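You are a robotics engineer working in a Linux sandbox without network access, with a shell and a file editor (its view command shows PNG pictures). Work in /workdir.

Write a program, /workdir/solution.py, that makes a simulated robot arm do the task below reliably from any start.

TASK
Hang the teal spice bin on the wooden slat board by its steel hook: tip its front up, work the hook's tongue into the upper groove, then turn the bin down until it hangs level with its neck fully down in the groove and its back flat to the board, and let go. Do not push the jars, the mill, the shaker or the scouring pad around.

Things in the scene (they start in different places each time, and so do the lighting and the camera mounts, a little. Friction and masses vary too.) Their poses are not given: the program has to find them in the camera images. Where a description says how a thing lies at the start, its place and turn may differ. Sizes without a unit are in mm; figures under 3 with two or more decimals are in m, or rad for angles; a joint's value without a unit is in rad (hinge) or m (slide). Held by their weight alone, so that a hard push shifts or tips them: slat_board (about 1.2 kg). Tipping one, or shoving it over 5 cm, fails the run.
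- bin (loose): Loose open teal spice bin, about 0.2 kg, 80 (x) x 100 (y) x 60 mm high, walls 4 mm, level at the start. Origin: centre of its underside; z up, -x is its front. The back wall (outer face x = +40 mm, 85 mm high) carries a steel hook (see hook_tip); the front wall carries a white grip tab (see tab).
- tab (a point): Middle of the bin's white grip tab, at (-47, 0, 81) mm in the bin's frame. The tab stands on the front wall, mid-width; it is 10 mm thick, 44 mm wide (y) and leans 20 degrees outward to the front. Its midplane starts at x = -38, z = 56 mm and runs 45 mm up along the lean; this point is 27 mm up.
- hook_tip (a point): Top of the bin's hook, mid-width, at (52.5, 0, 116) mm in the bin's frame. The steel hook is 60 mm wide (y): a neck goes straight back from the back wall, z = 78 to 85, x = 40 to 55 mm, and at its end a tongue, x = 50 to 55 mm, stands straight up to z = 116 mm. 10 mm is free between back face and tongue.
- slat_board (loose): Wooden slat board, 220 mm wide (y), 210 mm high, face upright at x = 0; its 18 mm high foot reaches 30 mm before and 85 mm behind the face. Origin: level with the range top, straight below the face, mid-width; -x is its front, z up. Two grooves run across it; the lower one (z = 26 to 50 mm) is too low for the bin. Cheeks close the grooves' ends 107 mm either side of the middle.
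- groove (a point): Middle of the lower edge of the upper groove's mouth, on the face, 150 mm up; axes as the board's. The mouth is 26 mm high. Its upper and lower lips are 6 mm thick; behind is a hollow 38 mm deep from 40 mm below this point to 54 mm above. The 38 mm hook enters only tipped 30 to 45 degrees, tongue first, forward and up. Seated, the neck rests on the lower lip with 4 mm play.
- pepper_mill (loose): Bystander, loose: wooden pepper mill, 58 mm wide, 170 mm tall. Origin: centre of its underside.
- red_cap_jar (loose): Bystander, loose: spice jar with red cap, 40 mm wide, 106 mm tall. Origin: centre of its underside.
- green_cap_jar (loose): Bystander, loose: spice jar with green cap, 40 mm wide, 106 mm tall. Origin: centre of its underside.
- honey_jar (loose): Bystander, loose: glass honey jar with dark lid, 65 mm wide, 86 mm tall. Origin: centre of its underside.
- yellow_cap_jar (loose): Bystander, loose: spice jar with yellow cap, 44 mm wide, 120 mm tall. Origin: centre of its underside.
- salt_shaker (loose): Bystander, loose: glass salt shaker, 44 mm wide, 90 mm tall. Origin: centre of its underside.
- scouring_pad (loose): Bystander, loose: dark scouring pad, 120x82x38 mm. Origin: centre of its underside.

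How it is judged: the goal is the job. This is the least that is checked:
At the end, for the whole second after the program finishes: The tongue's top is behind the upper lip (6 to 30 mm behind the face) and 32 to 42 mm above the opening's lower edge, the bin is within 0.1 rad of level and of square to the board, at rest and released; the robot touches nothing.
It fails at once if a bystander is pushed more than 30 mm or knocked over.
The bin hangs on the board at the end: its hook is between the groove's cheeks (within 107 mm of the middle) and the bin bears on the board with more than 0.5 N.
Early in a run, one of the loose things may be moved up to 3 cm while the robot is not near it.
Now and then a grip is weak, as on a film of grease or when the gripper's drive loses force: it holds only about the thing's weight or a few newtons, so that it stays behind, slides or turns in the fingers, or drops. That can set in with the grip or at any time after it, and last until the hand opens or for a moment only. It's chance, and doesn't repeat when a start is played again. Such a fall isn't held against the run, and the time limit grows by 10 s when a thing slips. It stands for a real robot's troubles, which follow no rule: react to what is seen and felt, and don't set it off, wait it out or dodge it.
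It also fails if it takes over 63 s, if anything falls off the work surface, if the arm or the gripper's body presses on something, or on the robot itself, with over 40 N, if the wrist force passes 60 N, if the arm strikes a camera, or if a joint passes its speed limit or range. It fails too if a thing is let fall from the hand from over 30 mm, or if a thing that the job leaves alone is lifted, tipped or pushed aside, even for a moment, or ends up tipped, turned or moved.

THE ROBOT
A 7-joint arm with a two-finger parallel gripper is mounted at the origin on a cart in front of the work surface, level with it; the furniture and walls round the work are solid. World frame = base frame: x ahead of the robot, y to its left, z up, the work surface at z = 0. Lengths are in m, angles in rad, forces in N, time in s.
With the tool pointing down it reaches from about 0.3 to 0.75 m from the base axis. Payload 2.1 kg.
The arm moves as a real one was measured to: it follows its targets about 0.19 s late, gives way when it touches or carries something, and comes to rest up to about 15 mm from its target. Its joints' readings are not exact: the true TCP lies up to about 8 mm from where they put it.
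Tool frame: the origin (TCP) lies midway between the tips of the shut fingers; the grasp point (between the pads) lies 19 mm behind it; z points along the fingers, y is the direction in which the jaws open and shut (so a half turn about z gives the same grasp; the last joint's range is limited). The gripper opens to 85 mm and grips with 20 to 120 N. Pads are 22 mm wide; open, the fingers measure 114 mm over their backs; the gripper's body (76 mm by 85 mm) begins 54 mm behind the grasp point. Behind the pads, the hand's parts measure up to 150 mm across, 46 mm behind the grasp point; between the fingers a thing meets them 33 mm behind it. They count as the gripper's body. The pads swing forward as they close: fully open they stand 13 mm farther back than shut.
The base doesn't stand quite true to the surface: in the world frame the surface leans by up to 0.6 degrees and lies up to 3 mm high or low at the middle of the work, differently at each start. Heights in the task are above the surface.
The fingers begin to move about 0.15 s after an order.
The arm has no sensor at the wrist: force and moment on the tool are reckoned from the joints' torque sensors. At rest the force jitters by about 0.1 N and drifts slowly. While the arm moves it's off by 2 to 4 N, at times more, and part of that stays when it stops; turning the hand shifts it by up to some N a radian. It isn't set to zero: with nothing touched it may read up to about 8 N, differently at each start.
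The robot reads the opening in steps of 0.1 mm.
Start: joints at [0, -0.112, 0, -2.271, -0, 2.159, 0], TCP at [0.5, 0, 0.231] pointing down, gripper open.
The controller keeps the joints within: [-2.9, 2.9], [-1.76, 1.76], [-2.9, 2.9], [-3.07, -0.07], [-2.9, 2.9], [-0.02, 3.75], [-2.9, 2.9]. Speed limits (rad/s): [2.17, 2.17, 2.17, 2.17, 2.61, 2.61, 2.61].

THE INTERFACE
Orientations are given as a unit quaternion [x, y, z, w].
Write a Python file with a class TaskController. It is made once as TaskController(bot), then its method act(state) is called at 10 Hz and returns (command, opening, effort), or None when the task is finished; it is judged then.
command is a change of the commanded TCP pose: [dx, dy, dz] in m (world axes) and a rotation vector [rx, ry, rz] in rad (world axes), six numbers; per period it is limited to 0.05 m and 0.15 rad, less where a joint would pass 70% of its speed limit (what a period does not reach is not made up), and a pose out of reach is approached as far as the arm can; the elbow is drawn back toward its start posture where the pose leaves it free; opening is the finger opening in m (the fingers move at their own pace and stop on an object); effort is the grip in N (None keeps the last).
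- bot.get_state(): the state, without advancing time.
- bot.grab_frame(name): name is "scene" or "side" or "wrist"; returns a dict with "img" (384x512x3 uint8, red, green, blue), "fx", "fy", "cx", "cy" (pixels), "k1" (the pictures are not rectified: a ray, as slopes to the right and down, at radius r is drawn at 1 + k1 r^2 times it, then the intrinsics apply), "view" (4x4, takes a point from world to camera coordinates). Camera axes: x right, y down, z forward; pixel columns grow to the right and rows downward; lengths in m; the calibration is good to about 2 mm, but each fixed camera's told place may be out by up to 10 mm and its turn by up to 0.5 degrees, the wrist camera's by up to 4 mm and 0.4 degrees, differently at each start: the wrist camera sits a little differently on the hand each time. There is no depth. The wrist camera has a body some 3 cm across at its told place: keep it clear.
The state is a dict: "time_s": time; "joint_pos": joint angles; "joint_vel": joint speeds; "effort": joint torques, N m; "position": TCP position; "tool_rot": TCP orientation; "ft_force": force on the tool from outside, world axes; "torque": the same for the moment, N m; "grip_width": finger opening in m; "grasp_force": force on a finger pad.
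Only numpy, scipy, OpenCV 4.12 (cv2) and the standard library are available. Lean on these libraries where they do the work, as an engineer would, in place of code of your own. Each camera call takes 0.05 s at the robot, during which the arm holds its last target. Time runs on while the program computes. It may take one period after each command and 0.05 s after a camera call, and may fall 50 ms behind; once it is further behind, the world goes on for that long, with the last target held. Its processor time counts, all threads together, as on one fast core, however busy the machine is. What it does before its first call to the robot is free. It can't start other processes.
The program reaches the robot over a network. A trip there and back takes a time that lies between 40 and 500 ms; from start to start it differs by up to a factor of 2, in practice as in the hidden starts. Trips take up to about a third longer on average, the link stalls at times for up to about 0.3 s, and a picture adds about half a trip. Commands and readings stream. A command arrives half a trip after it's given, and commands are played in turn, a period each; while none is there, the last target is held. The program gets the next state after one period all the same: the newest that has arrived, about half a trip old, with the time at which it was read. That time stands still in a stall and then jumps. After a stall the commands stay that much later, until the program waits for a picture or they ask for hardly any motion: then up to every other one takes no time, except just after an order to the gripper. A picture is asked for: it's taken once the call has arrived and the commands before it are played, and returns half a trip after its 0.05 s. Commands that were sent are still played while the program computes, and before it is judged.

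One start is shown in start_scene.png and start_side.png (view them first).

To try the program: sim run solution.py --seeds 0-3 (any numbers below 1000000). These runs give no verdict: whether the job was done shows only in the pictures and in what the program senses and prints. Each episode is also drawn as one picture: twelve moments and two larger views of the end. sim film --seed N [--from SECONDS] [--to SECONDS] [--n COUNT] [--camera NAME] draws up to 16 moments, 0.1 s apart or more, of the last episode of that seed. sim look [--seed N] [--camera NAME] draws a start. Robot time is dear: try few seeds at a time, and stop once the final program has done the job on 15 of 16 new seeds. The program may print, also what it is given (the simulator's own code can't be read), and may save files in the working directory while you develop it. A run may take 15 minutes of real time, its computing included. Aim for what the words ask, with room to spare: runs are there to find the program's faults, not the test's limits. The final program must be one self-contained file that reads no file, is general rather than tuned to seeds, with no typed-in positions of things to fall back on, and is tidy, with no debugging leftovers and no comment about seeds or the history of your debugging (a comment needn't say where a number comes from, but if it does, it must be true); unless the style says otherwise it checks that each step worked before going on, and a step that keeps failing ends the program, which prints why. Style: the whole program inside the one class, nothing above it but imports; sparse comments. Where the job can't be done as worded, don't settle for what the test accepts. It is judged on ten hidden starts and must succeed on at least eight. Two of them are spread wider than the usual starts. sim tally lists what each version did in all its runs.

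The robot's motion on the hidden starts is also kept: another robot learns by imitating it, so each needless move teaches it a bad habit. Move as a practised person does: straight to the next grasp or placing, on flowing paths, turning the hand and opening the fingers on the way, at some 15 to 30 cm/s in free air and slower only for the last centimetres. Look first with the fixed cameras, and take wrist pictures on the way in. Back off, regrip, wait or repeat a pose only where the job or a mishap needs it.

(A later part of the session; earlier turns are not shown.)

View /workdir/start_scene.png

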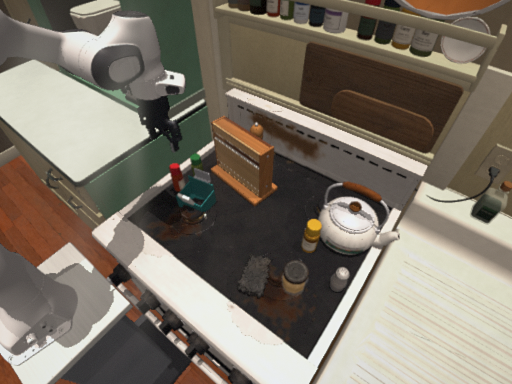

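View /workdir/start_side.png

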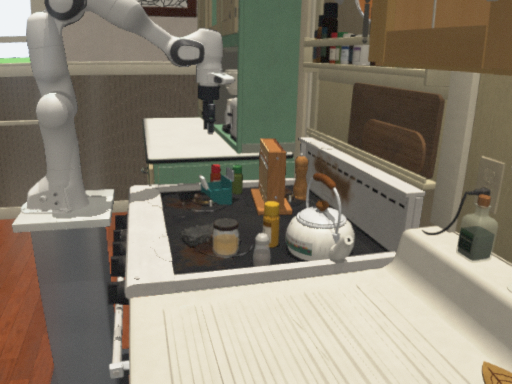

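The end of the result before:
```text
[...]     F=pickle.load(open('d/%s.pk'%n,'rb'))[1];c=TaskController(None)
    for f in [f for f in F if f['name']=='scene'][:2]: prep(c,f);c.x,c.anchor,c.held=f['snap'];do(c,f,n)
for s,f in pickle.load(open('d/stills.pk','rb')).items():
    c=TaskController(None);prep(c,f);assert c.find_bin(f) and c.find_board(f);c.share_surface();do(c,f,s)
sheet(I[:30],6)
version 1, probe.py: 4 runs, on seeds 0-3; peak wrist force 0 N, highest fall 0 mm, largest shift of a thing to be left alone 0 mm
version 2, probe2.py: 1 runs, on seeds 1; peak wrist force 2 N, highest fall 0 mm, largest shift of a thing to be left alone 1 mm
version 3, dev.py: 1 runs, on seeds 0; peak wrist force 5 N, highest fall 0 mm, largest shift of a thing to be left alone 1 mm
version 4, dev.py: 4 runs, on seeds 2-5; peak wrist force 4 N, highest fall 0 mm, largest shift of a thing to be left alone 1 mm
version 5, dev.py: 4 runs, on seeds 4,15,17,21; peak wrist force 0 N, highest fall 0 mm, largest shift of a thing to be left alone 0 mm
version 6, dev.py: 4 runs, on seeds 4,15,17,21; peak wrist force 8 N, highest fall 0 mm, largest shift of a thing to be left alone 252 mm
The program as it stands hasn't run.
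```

```bash
cd /workdir && sed -n 294,622p solution.py
```

```text
        return self.adopt("bin", frame, [*expected, *guesses], self.FALLEN if fallen else self.STANDING)

    # ---------------------------------------------------------------- fine vision

    def cast(self, solids, rays):
        """Depth and material of the first box that each camera ray meets."""
        depth, material = np.full(len(rays), 9.0, np.float32), np.full(len(rays), self.AIR)
        rays = np.float32(rays.T)
        for T, box in solids:
            T = T @ box["pose"]
            inverse = 1 / (np.float32(T[:3, :3].T) @ rays + np.float32(1e-12))
            middle = np.float32(T[:3, 3] @ T[:3, :3])[:, None] * inverse
            half = np.float32(box["half"])[:, None] * np.abs(inverse)
            near, far = (middle - half).max(0), (middle + half).min(0)
            hit = (near < far) & (near > 0) & (near < depth)
            depth[hit], material[hit] = near[hit], box["material"]
        return depth, material

    def contrast(self, inner, outer):
        """The mix of red, green and blue that drops from one material to the other, if there is one."""
        if inner == self.TEAL and outer not in (self.TEAL, self.OTHER):
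            return -1, 0.5, 0.5
        return {(self.WOOD, self.AIR): (0.7, 0, -0.7), (self.PALE, self.AIR): (0, 0, 0.5),
                (self.PALE, self.WOOD): (-0.6, 0, 1), (self.PALE, self.DARK): (0, 0.3, 0.3),
                (self.WOOD, self.DARK): (0.6, 0, 0), (self.DARK, self.AIR): (0.7, 0, -0.7),
                (self.LIGHT, self.WOOD): (0.3, 0.3, 0)}.get((inner, outer), (0, 0, 0))

    def outline(self, name, frame):
        """A thing's visible edge points between unlike materials, with normals, colour mixes and edge numbers."""
        seen = self.camera(frame)
        solids = [(seen[n], dict(b, material=self.OTHER) if (name, n) == ("board", "bin") else b)
                  for n in self.anchor for b in self.boxes[n]]
        w = 500 * frame["opening"]
        for limits in ((-13, 13, w - 1, w + 12, -50, 2), (-13, 13, -w - 12, 1 - w, -50, 2),
                       (-16, 16, -w - 22, w + 22, -70, -33), (-20, 20, -w - 36, w + 36, -120, -48),
                       (-20, 20, -75, 75, -120, -66)):
            solids.append((seen["hand"], self.box(limits, self.OTHER)))
        X = self.apply(seen[name], self.edges[name][:, :3])
        uv = self.project(frame, X)
        inside = (X[:, 2] > 0.03) & np.all((uv > 4) & (uv < np.array(frame["img"].shape[1::-1]) - 5), axis=1)
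        rows, X = self.edges[name][inside], X[inside]
        normal = np.cross(X, rows[:, 3:6] @ seen[name][:3, :3].T) * (1, 1, 0)
        normal /= np.linalg.norm(normal, axis=1, keepdims=True) + 1e-12
        rays = X / X[:, 2:] + np.array([-2.5, -0.2, 0.2, 2.5])[:, None, None] * normal / frame["fx"]
        depth, m = (a.reshape(4, -1) for a in self.cast(solids, rays.reshape(-1, 3)))
        table = np.array([[self.contrast(a, b) for b in range(7)] for a in range(7)])
        if frame["name"] != "wrist":  # From afar the foot's shaded side merges with the range top.
            m[m == self.DARK] = self.AIR
        flip = ~table[m[1], m[2]].any(1)
        mix = table[m[1], m[2]] + table[m[2], m[1]]
        normal[flip] *= -1
        mix[(rows[:, 6] == self.THIN_LINE) & (m == self.WOOD).all(0) & (frame["name"] == "wrist")] = -1, 0, 2
        good = (m[0] == m[1]) & (m[2] == m[3]) & mix.any(1) & (np.abs(depth[1:3].min(0) - X[:, 2]) < 0.004)
        return rows[good, :3], normal[good, :2], np.float32(mix[good]), rows[good, 6]

    def search(self, frame, uv, normal, mix, thin, reach):
        """Offsets along the normals to the picture's colour steps or thin lines; nan where there is none."""
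        s = np.arange(-reach - 3, reach + 4)
        grid = np.float32(uv[:, None] + s[:, None] * normal[:, None])
        strip = cv2.remap(frame["smooth"], grid, None, cv2.INTER_LINEAR, borderMode=cv2.BORDER_REPLICATE)
        level = (strip @ mix[:, :, None])[..., 0]
        drop = level[:, 1:-3] - level[:, 3:-1]
        drop[thin] = (level[:, 2:-2] - (level[:, :-4] + level[:, 4:]) / 2)[thin]
        before, here, after = drop[:, :-2], drop[:, 1:-1], drop[:, 2:]
        valid = (here >= before) & (here > after) & (here > 6)
        valid &= thin[:, None] | (np.minimum(level[:, 5:-1], level[:, 6:]) < 0.7 * level[:, 1:-5])
        score = valid * np.minimum(here, 25) / (1 + (2 * s[3:-3] / reach) ** 2)
        best = np.arange(len(uv)), score.argmax(1)
        bend = np.minimum(before[best] - 2 * here[best] + after[best], -1e-6)
        return np.where(valid[best], s[3:-3][best[1]] + (before[best] - after[best]) / (2 * bend), np.nan)

    def sweep(self, name, frame, turn):
        """The pose, slid up to 4 cm and turned, whose outline lies on the strongest edges."""
        points, normal, mix, _ = (a[::3] for a in self.outline(name, frame))
        T = self.camera(frame)[name]
        turns = np.arange(-turn, turn + 0.01, 0.04)
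        shifts = np.mgrid[-0.04:0.04:19j, -0.04:0.04:19j, 0:1].reshape(3, -1).T
        turned = self.project(frame, np.array([self.apply(T @ self.pose(r=(0, 0, a)), points) for a in turns]))
        shifted = self.project(frame, self.apply(T, points + shifts[:, None])) - self.project(frame, self.apply(T, points))
        grid = (np.float32(turned)[:, None] + np.float32(shifted)).reshape(-1, len(points), 2)
        inner, outer = (cv2.remap(frame["smooth"], grid + np.float32(side * normal), None, cv2.INTER_NEAREST)
                        for side in (-1.2, 1.2))
        score = np.clip(np.einsum("ijk,jk->ij", inner - outer, mix), -10, 20).sum(1)
        i, j = divmod(score.argmax(), len(shifts))
        return self.where(name) @ self.pose(shifts[j], (0, 0, turns[i]))

    def sensitivity(self, name, frame, seen, X, normal):
        """How far each edge point moves along its normal, in pixels, per unit of the state."""
        g = np.c_[normal, -(normal * X[:, :2]).sum(1) / X[:, 2]] * frame["fx"] / X[:, 2:]

        def about(T, origin):
            return np.hstack([g @ T[:3, :3], np.cross(X - origin, g) @ T[:3, :3]])

        H = np.zeros((len(X), len(self.x)))
        H[:, self.BLOCK[name]] = H[:, self.BLOCK[name + " moved"]] = about(seen[name], seen[name][:3, 3])
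        H[:, self.BLOCK[frame["name"]]] = about(np.eye(4), 0)
        carried = int(name == "bin" and self.held) - int(frame["name"] == "wrist")
        H[:, self.BLOCK["play"]] = carried * about(seen["world"], seen["hand"][:3, 3])
        H[:, :7] = H[:, self.BLOCK["play"]] @ frame["J"]
        return H

    def refine(self, frame, names=("bin", "board"), hints=None):
        """Iterated Kalman update on the things' edges. Returns the share of each outline that fits."""
        on_surface = [0.01, 0.01, 1e-5, 1e-5, 1e-5, 0.05]
        self.reset("board moved", on_surface)
        self.reset("bin moved", [0.004] * 3 + [0.05] * 3 if self.held else on_surface)
        self.reset("play", [0.0003] * 3 + [0.001] * 3)
        prior, information = self.x.copy(), np.linalg.inv(self.P)
        for name, T in (hints or {}).items():
            self.x[self.BLOCK[name + " moved"]] = self.minus(np.linalg.inv(self.where(name)) @ T, np.eye(4))
        fit = dict.fromkeys(names, 0.0)
        for stage, reach in enumerate((12, 6, 3) if frame["name"] == "wrist" else (6, 3, 2)):
            if stage != 1:
                outlines = {n: o for n in names if len((o := self.outline(n, frame))[0]) > 10}
            seen, found = self.camera(frame), {}
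            for name, (points, normal, mix, edge) in outlines.items():
                uv = self.project(frame, self.apply(seen[name], points))
                found[name] = (uv * normal).sum(1) + self.search(frame, uv, normal, mix, edge == self.THIN_LINE, reach)
            for scale in (reach / 2, reach / 4, reach / 6):
                seen = self.camera(frame)
                A, b = information.copy(), information @ (prior - self.x)
                for name, (points, normal, _, edge) in outlines.items():
                    X = self.apply(seen[name], points)
                    r = np.nan_to_num(found[name] - (self.project(frame, X) * normal).sum(1), nan=1e6)
                    H = self.sensitivity(name, frame, seen, X, normal)
                    weight = 4 / (1 + (r / scale) ** 2)

                    # The points of one edge share a bias, which is larger on the board's rounded parts.
                    rounded = (name == "board") & (np.abs(points[:, 2] - 0.163) > 0.02) & (edge != self.THIN_LINE)
                    bias = (np.where(rounded, 0.002, 0.0002) * frame["fx"] / X[:, 2]) ** 2
                    bias += 0.36 if name == "board" and frame["name"] != "wrist" else 0.06
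                    _, first = np.unique(edge, return_index=True)
                    groups = (edge == edge[first, None]) * weight
                    weighted = H.T * weight - (groups @ H).T / (groups.sum(1) + 1 / bias[first]) @ groups
                    A += weighted @ H
                    b += weighted @ r
                    fit[name] = np.mean(np.abs(r) < 1.2)
                self.x += np.linalg.solve(A, b)
        self.P = np.linalg.inv(A)
        for name in self.anchor:
            self.absorb(name)
        self.x[self.BLOCK["play"]] = 0
        return fit

    def absorb(self, name):
        """Takes over a thing's movement since the last picture if it is significant, else rules it out."""
        b, m = self.BLOCK[name], self.BLOCK[name + " moved"]
        F = np.eye(len(self.x))
        information = np.linalg.inv(self.P[m, m])
        if self.x[m] @ information @ self.x[m] > 25:
            F[b, m] = np.eye(6)
        else:
            F[:, m] -= self.P[:, m] @ information
        self.x, self.P = F @ self.x, F @ self.P @ F.T
        self.reset(name + " moved", np.ones(6))

    def picture(self, name):
        frame = dict(self.bot.grab_frame(name), name=name)
        self.state = self.bot.get_state()
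        self.trail += self.trail[-1:] * 2
        self.fresh, self.stalled = False, 0
        frame["hand"] = self.reading()
        if name == "wrist":
            if self.mount is None:
                self.mount = frame["view"] @ frame["hand"]
            frame["hand"] = np.linalg.inv(frame["view"]) @ self.mount
        frame.update(J=self.jacobian(), opening=self.state["grip_width"],
                     colours=self.colours(frame["img"]),
                     smooth=cv2.GaussianBlur(np.float32(frame["img"]), (0, 0), 0.6))
        return frame

    def map_bystanders(self, frame):
        """Finds the mill, and marks the places where a jar-high column hides the dark range top."""
        seen, shape = self.camera(frame), frame["img"].shape[:2]
        hidden = sum(self.silhouette(n, frame, seen[n], shape) for n in self.anchor)
        for limits in ((-35, 35, -60, 60, -170, -30), (-80, 120, -80, 80, -400, -150)):
            hand = self.apply(seen["hand"], self.box(limits, self.OTHER)["corners"])
            cv2.fillConvexPoly(hidden, cv2.convexHull(np.int32(self.project(frame, hand))), 1)
        hidden = cv2.dilate(hidden, np.ones((5, 5)))
        levels = np.linspace(0.01, 0.15, 15)
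        columns = np.dstack(np.broadcast_arrays(self.grid[:, :1], self.grid[:, 1:], levels))
        uv = self.project(frame, self.apply(seen["world"], columns))
        u, v = np.clip(uv + 0.5, 0, (shape[1] - 1, shape[0] - 1)).astype(int).T
        hue, saturation, value = np.moveaxis(frame["colours"]["hsv"][v, u], 2, 0)
        visible = hidden[v, u] == 0
        near = np.linalg.norm(self.grid - self.apply(self.where("board"), np.array([-0.13, 0, 0]))[:2], axis=1) < 0.15
        surface = np.percentile(value[0, near & visible[0]], 60)
        filled = (value > 1.4 * surface + 10) | ((saturation > 90) & (value > 30) & ((hue < 6) | (hue > 19)))
        wooden = (frame["colours"][self.WOOD][v, u] > 0) & (hue < 19) & visible & (value > 1.2 * surface + 10)

        def covered(mask, n, share):
            count = visible[:n].sum(0)
            return (count >= n / 3) & ((mask & visible)[:n].sum(0) >= share * count)

        places = self.grid[covered(wooden, 15, 0.8) & (self.grid[:, 0] < self.where("board")[0, 3] + 0.02)]
        if len(places):
            bare = dict(frame, colours={self.WOOD: frame["colours"][self.WOOD] * (hidden == 0)})
            score, T = self.match("mill", bare, [self.pose((*p, 0)) for p in places], 1)
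            self.mill = T if score > (0 if self.mill is None else 0.6) else self.mill
        mill = np.zeros(shape, bool)
        if self.mill is not None:
            mill = cv2.dilate(self.silhouette("mill", frame, seen["world"] @ self.mill, shape), np.ones((5, 5))) > 0
        self.occupied[visible[:7].all(0)] = False
        self.occupied |= covered(filled & ~mill[v, u], 7, 0.7)
        local = self.apply(np.linalg.inv(self.where("bin")), columns[:, 0])
        self.occupied[np.all(np.abs(local[:, :2]) < (0.055, 0.065), axis=1)] = False

    def obstacles(self):
        """The bystanders as balls: rows of centre and radius."""
        balls = [(*p, z, 0.005) for p in self.grid[self.occupied] for z in (0.05, 0.085, 0.115)]
        if self.mill is not None:
            balls += [(*self.mill[:2, 3], z, 0.026) for z in np.linspace(0.03, 0.145, 9)]
        return np.reshape(balls, (-1, 4))

    # ---------------------------------------------------------------- motion

    def reading(self):
        return self.pose(self.state["position"], Rotation.from_quat(self.state["tool_rot"]).as_rotvec())

    def hand(self):
        return self.plus(self.reading(), self.jacobian() @ self.x[:7])

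    def wrist_span(self, T):
        """Distance from the shoulder to the wrist, which sets the elbow's bend."""
        wrist = self.apply(T, np.array([0, 0, -0.2804])) - (0, 0, 0.333)
        along = wrist @ T[:3, 2]
        return np.hypot(along, np.sqrt(wrist @ wrist - along ** 2) - 0.088)

    def eased(self, T, span):
        """The pose, stood up about the TCP as far as it takes to keep the elbow off its stop."""
        axis = np.array([-T[1, 3], T[0, 3], 0]) / np.hypot(*T[:2, 3])
        for _ in range(3):
            T = self.plus(T, np.r_[0, 0, 0, axis * max(span - self.wrist_span(T), 0) / 0.28])
        return T

    def tracking_error(self):
        """How far the hand is off its recent goals, allowing for an uncertain delay."""
        now = self.reading()
        past = np.array([self.minus(T, now) for T in self.trail[:-9:-1]])
        ages = np.linspace(0.6, min(2 + self.stalled, 7), 30)
        errors = np.array([np.interp(ages, np.arange(8), column) for column in past.T]).T
        cost = np.square(errors * np.repeat([1000, 100], 3)).sum(1) + np.square(ages - 1.1)
        return errors[cost.argmin()]

    def step(self, goal, correct=True):
        """One period's order: the goal, offset for the servo's lag, friction, load and standing error."""
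        J, Jf = self.jacobian(), self.jacobian(0.107)
        before, self.velocity = self.velocity, self.minus(goal, self.goal) / self.PERIOD
        self.goal, self.onward = goal, self.velocity
        if self.fresh:
            self.miss = self.tracking_error()
            if correct:
                limit = np.repeat([0.012, 0.04], 3)
                gain = 0.15 / (1 + np.square(self.velocity / np.repeat([0.1, 0.6], 3)).sum())
                self.trim = np.clip(self.trim + gain * np.clip(self.miss, -limit / 3, limit / 3), -limit, limit)
        inverse = J.T @ np.linalg.inv(J @ J.T + 3e-4 * np.eye(6))
        rates = inverse @ self.velocity
        torque = 0.9 * (self.JOINT_DAMPER * rates + Jf.T @ (self.FLANGE_DAMPER * (Jf @ rates)))
        torque += 0.8 * self.FRICTION * np.tanh((rates + correct * 3 * inverse @ self.miss) / 0.012)
        torque += self.FLANGE_MASS * Jf[:3].T @ Jf[:3] @ inverse @ (self.velocity - before) / self.PERIOD
        if self.held:
            lever = goal[:3, :3] @ self.apply(self.where("bin"), np.array([0.01, 0, 0.04]))
            torque += J.T @ np.r_[0, 0, 1, lever[1], -lever[0], 0] * self.load
        offset = J @ np.linalg.solve(np.diag(self.JOINT_SPRING) + Jf.T * self.FLANGE_SPRING @ Jf, torque - self.BIAS)
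        self.trail.append(self.eased(self.plus(goal, -J @ self.x[:7]), 0.228))
        change = self.minus(self.eased(self.plus(self.trail[-1], offset + self.trim), 0.218), self.command)
        change /= max(1, np.linalg.norm(change[:3]) / 0.045, np.linalg.norm(change[3:]) / 0.145,
                      np.max(np.abs(inverse @ change) / np.repeat([0.12, 0.16], (4, 3))))
        self.command = self.plus(self.command, change)
        return change, self.opening, self.GRIP

    def glide(self, poses, speeds, legs=None):
        """Follows a smooth curve through hand poses, or only its first legs. Returns any trouble felt."""
        speeds = np.array(speeds)
        moves = np.array([np.linalg.norm(self.minus(b, a).reshape(2, 3), axis=1)
                          for a, b in zip([self.goal] + poses, poses)])
        durations = np.maximum(moves[:, 0] / speeds, moves[:, 1] / np.minimum(0.9, 8 * speeds))
        ticks = np.r_[0, np.cumsum(np.maximum(np.round(durations / self.PERIOD), 2))].astype(int)

        # With the bin in hand it is the hook's tip that follows the curve.
        pivot = self.pose(self.apply(self.where("bin"), self.TIP)) if self.held else np.eye(4)
        start, axes = self.goal @ pivot, np.kron(np.eye(2), self.where("board")[:3, :3])
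        knots = np.array([self.minus(T @ pivot, start) for T in [self.goal] + poses]) @ axes
        slopes = PchipInterpolator(ticks, knots)(ticks, 1)
        slopes[0], slopes[-1] = self.minus(self.plus(self.goal, self.onward * self.PERIOD) @ pivot, start) @ axes, 0
        curve = CubicHermiteSpline(ticks, knots, slopes)

        def along(tick):
            return self.plus(start, axes @ curve(tick)) @ np.linalg.inv(pivot)

        for tick in range(1, ticks[legs or -1] + 1):
            yield self.step(along(tick))
            if self.held and (trouble := self.feel()):
                return trouble
        self.onward = self.minus(along(tick + 0.01), self.goal) / (0.01 * self.PERIOD)

    def wait(self, done, periods, correct=False):
        for _ in range(periods):
            yield self.step(self.goal, correct)
            if done():
                return True
        return False

    def arrived(self):
        return np.linalg.norm(self.minus(self.goal, self.hand())[:3]) < 0.003

    def gripping(self):
        return abs(self.state["grip_width"] - 0.0095) < 0.003 and self.state["grasp_force"] > 0.25 * self.GRIP

    def feel(self):
        """Trouble with the held bin. While a slip is being dealt with, only losing the bin counts."""
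        self.weak_periods = 0 if self.gripping() else self.weak_periods + 1
        if self.state["grip_width"] < 0.005:
            return self.LOST
        if self.guarded and self.weak_periods > 1:
            return self.SLIPPED
        if self.free_trim is not None:
            strain = (self.trim - self.free_trim + self.miss)[:3] @ self.where("board")[:3, :3]
            if np.hypot(strain[0], strain[2]) > 0.009:
                return self.CAUGHT

    # ---------------------------------------------------------------- plans

    def grasp_pose(self, back=0.0):
        """The hand on the tab, or drawn back along it, in the bin's frame."""
        return (self.tab @ self.pose(r=(self.hand_roll, 0, 0))
                @ self.pose((0, 0, back - 0.019), (0, 0, self.hand_turn)) @ self.pose(r=(np.pi, 0, 0)))

    def choose_grasp(self):
```

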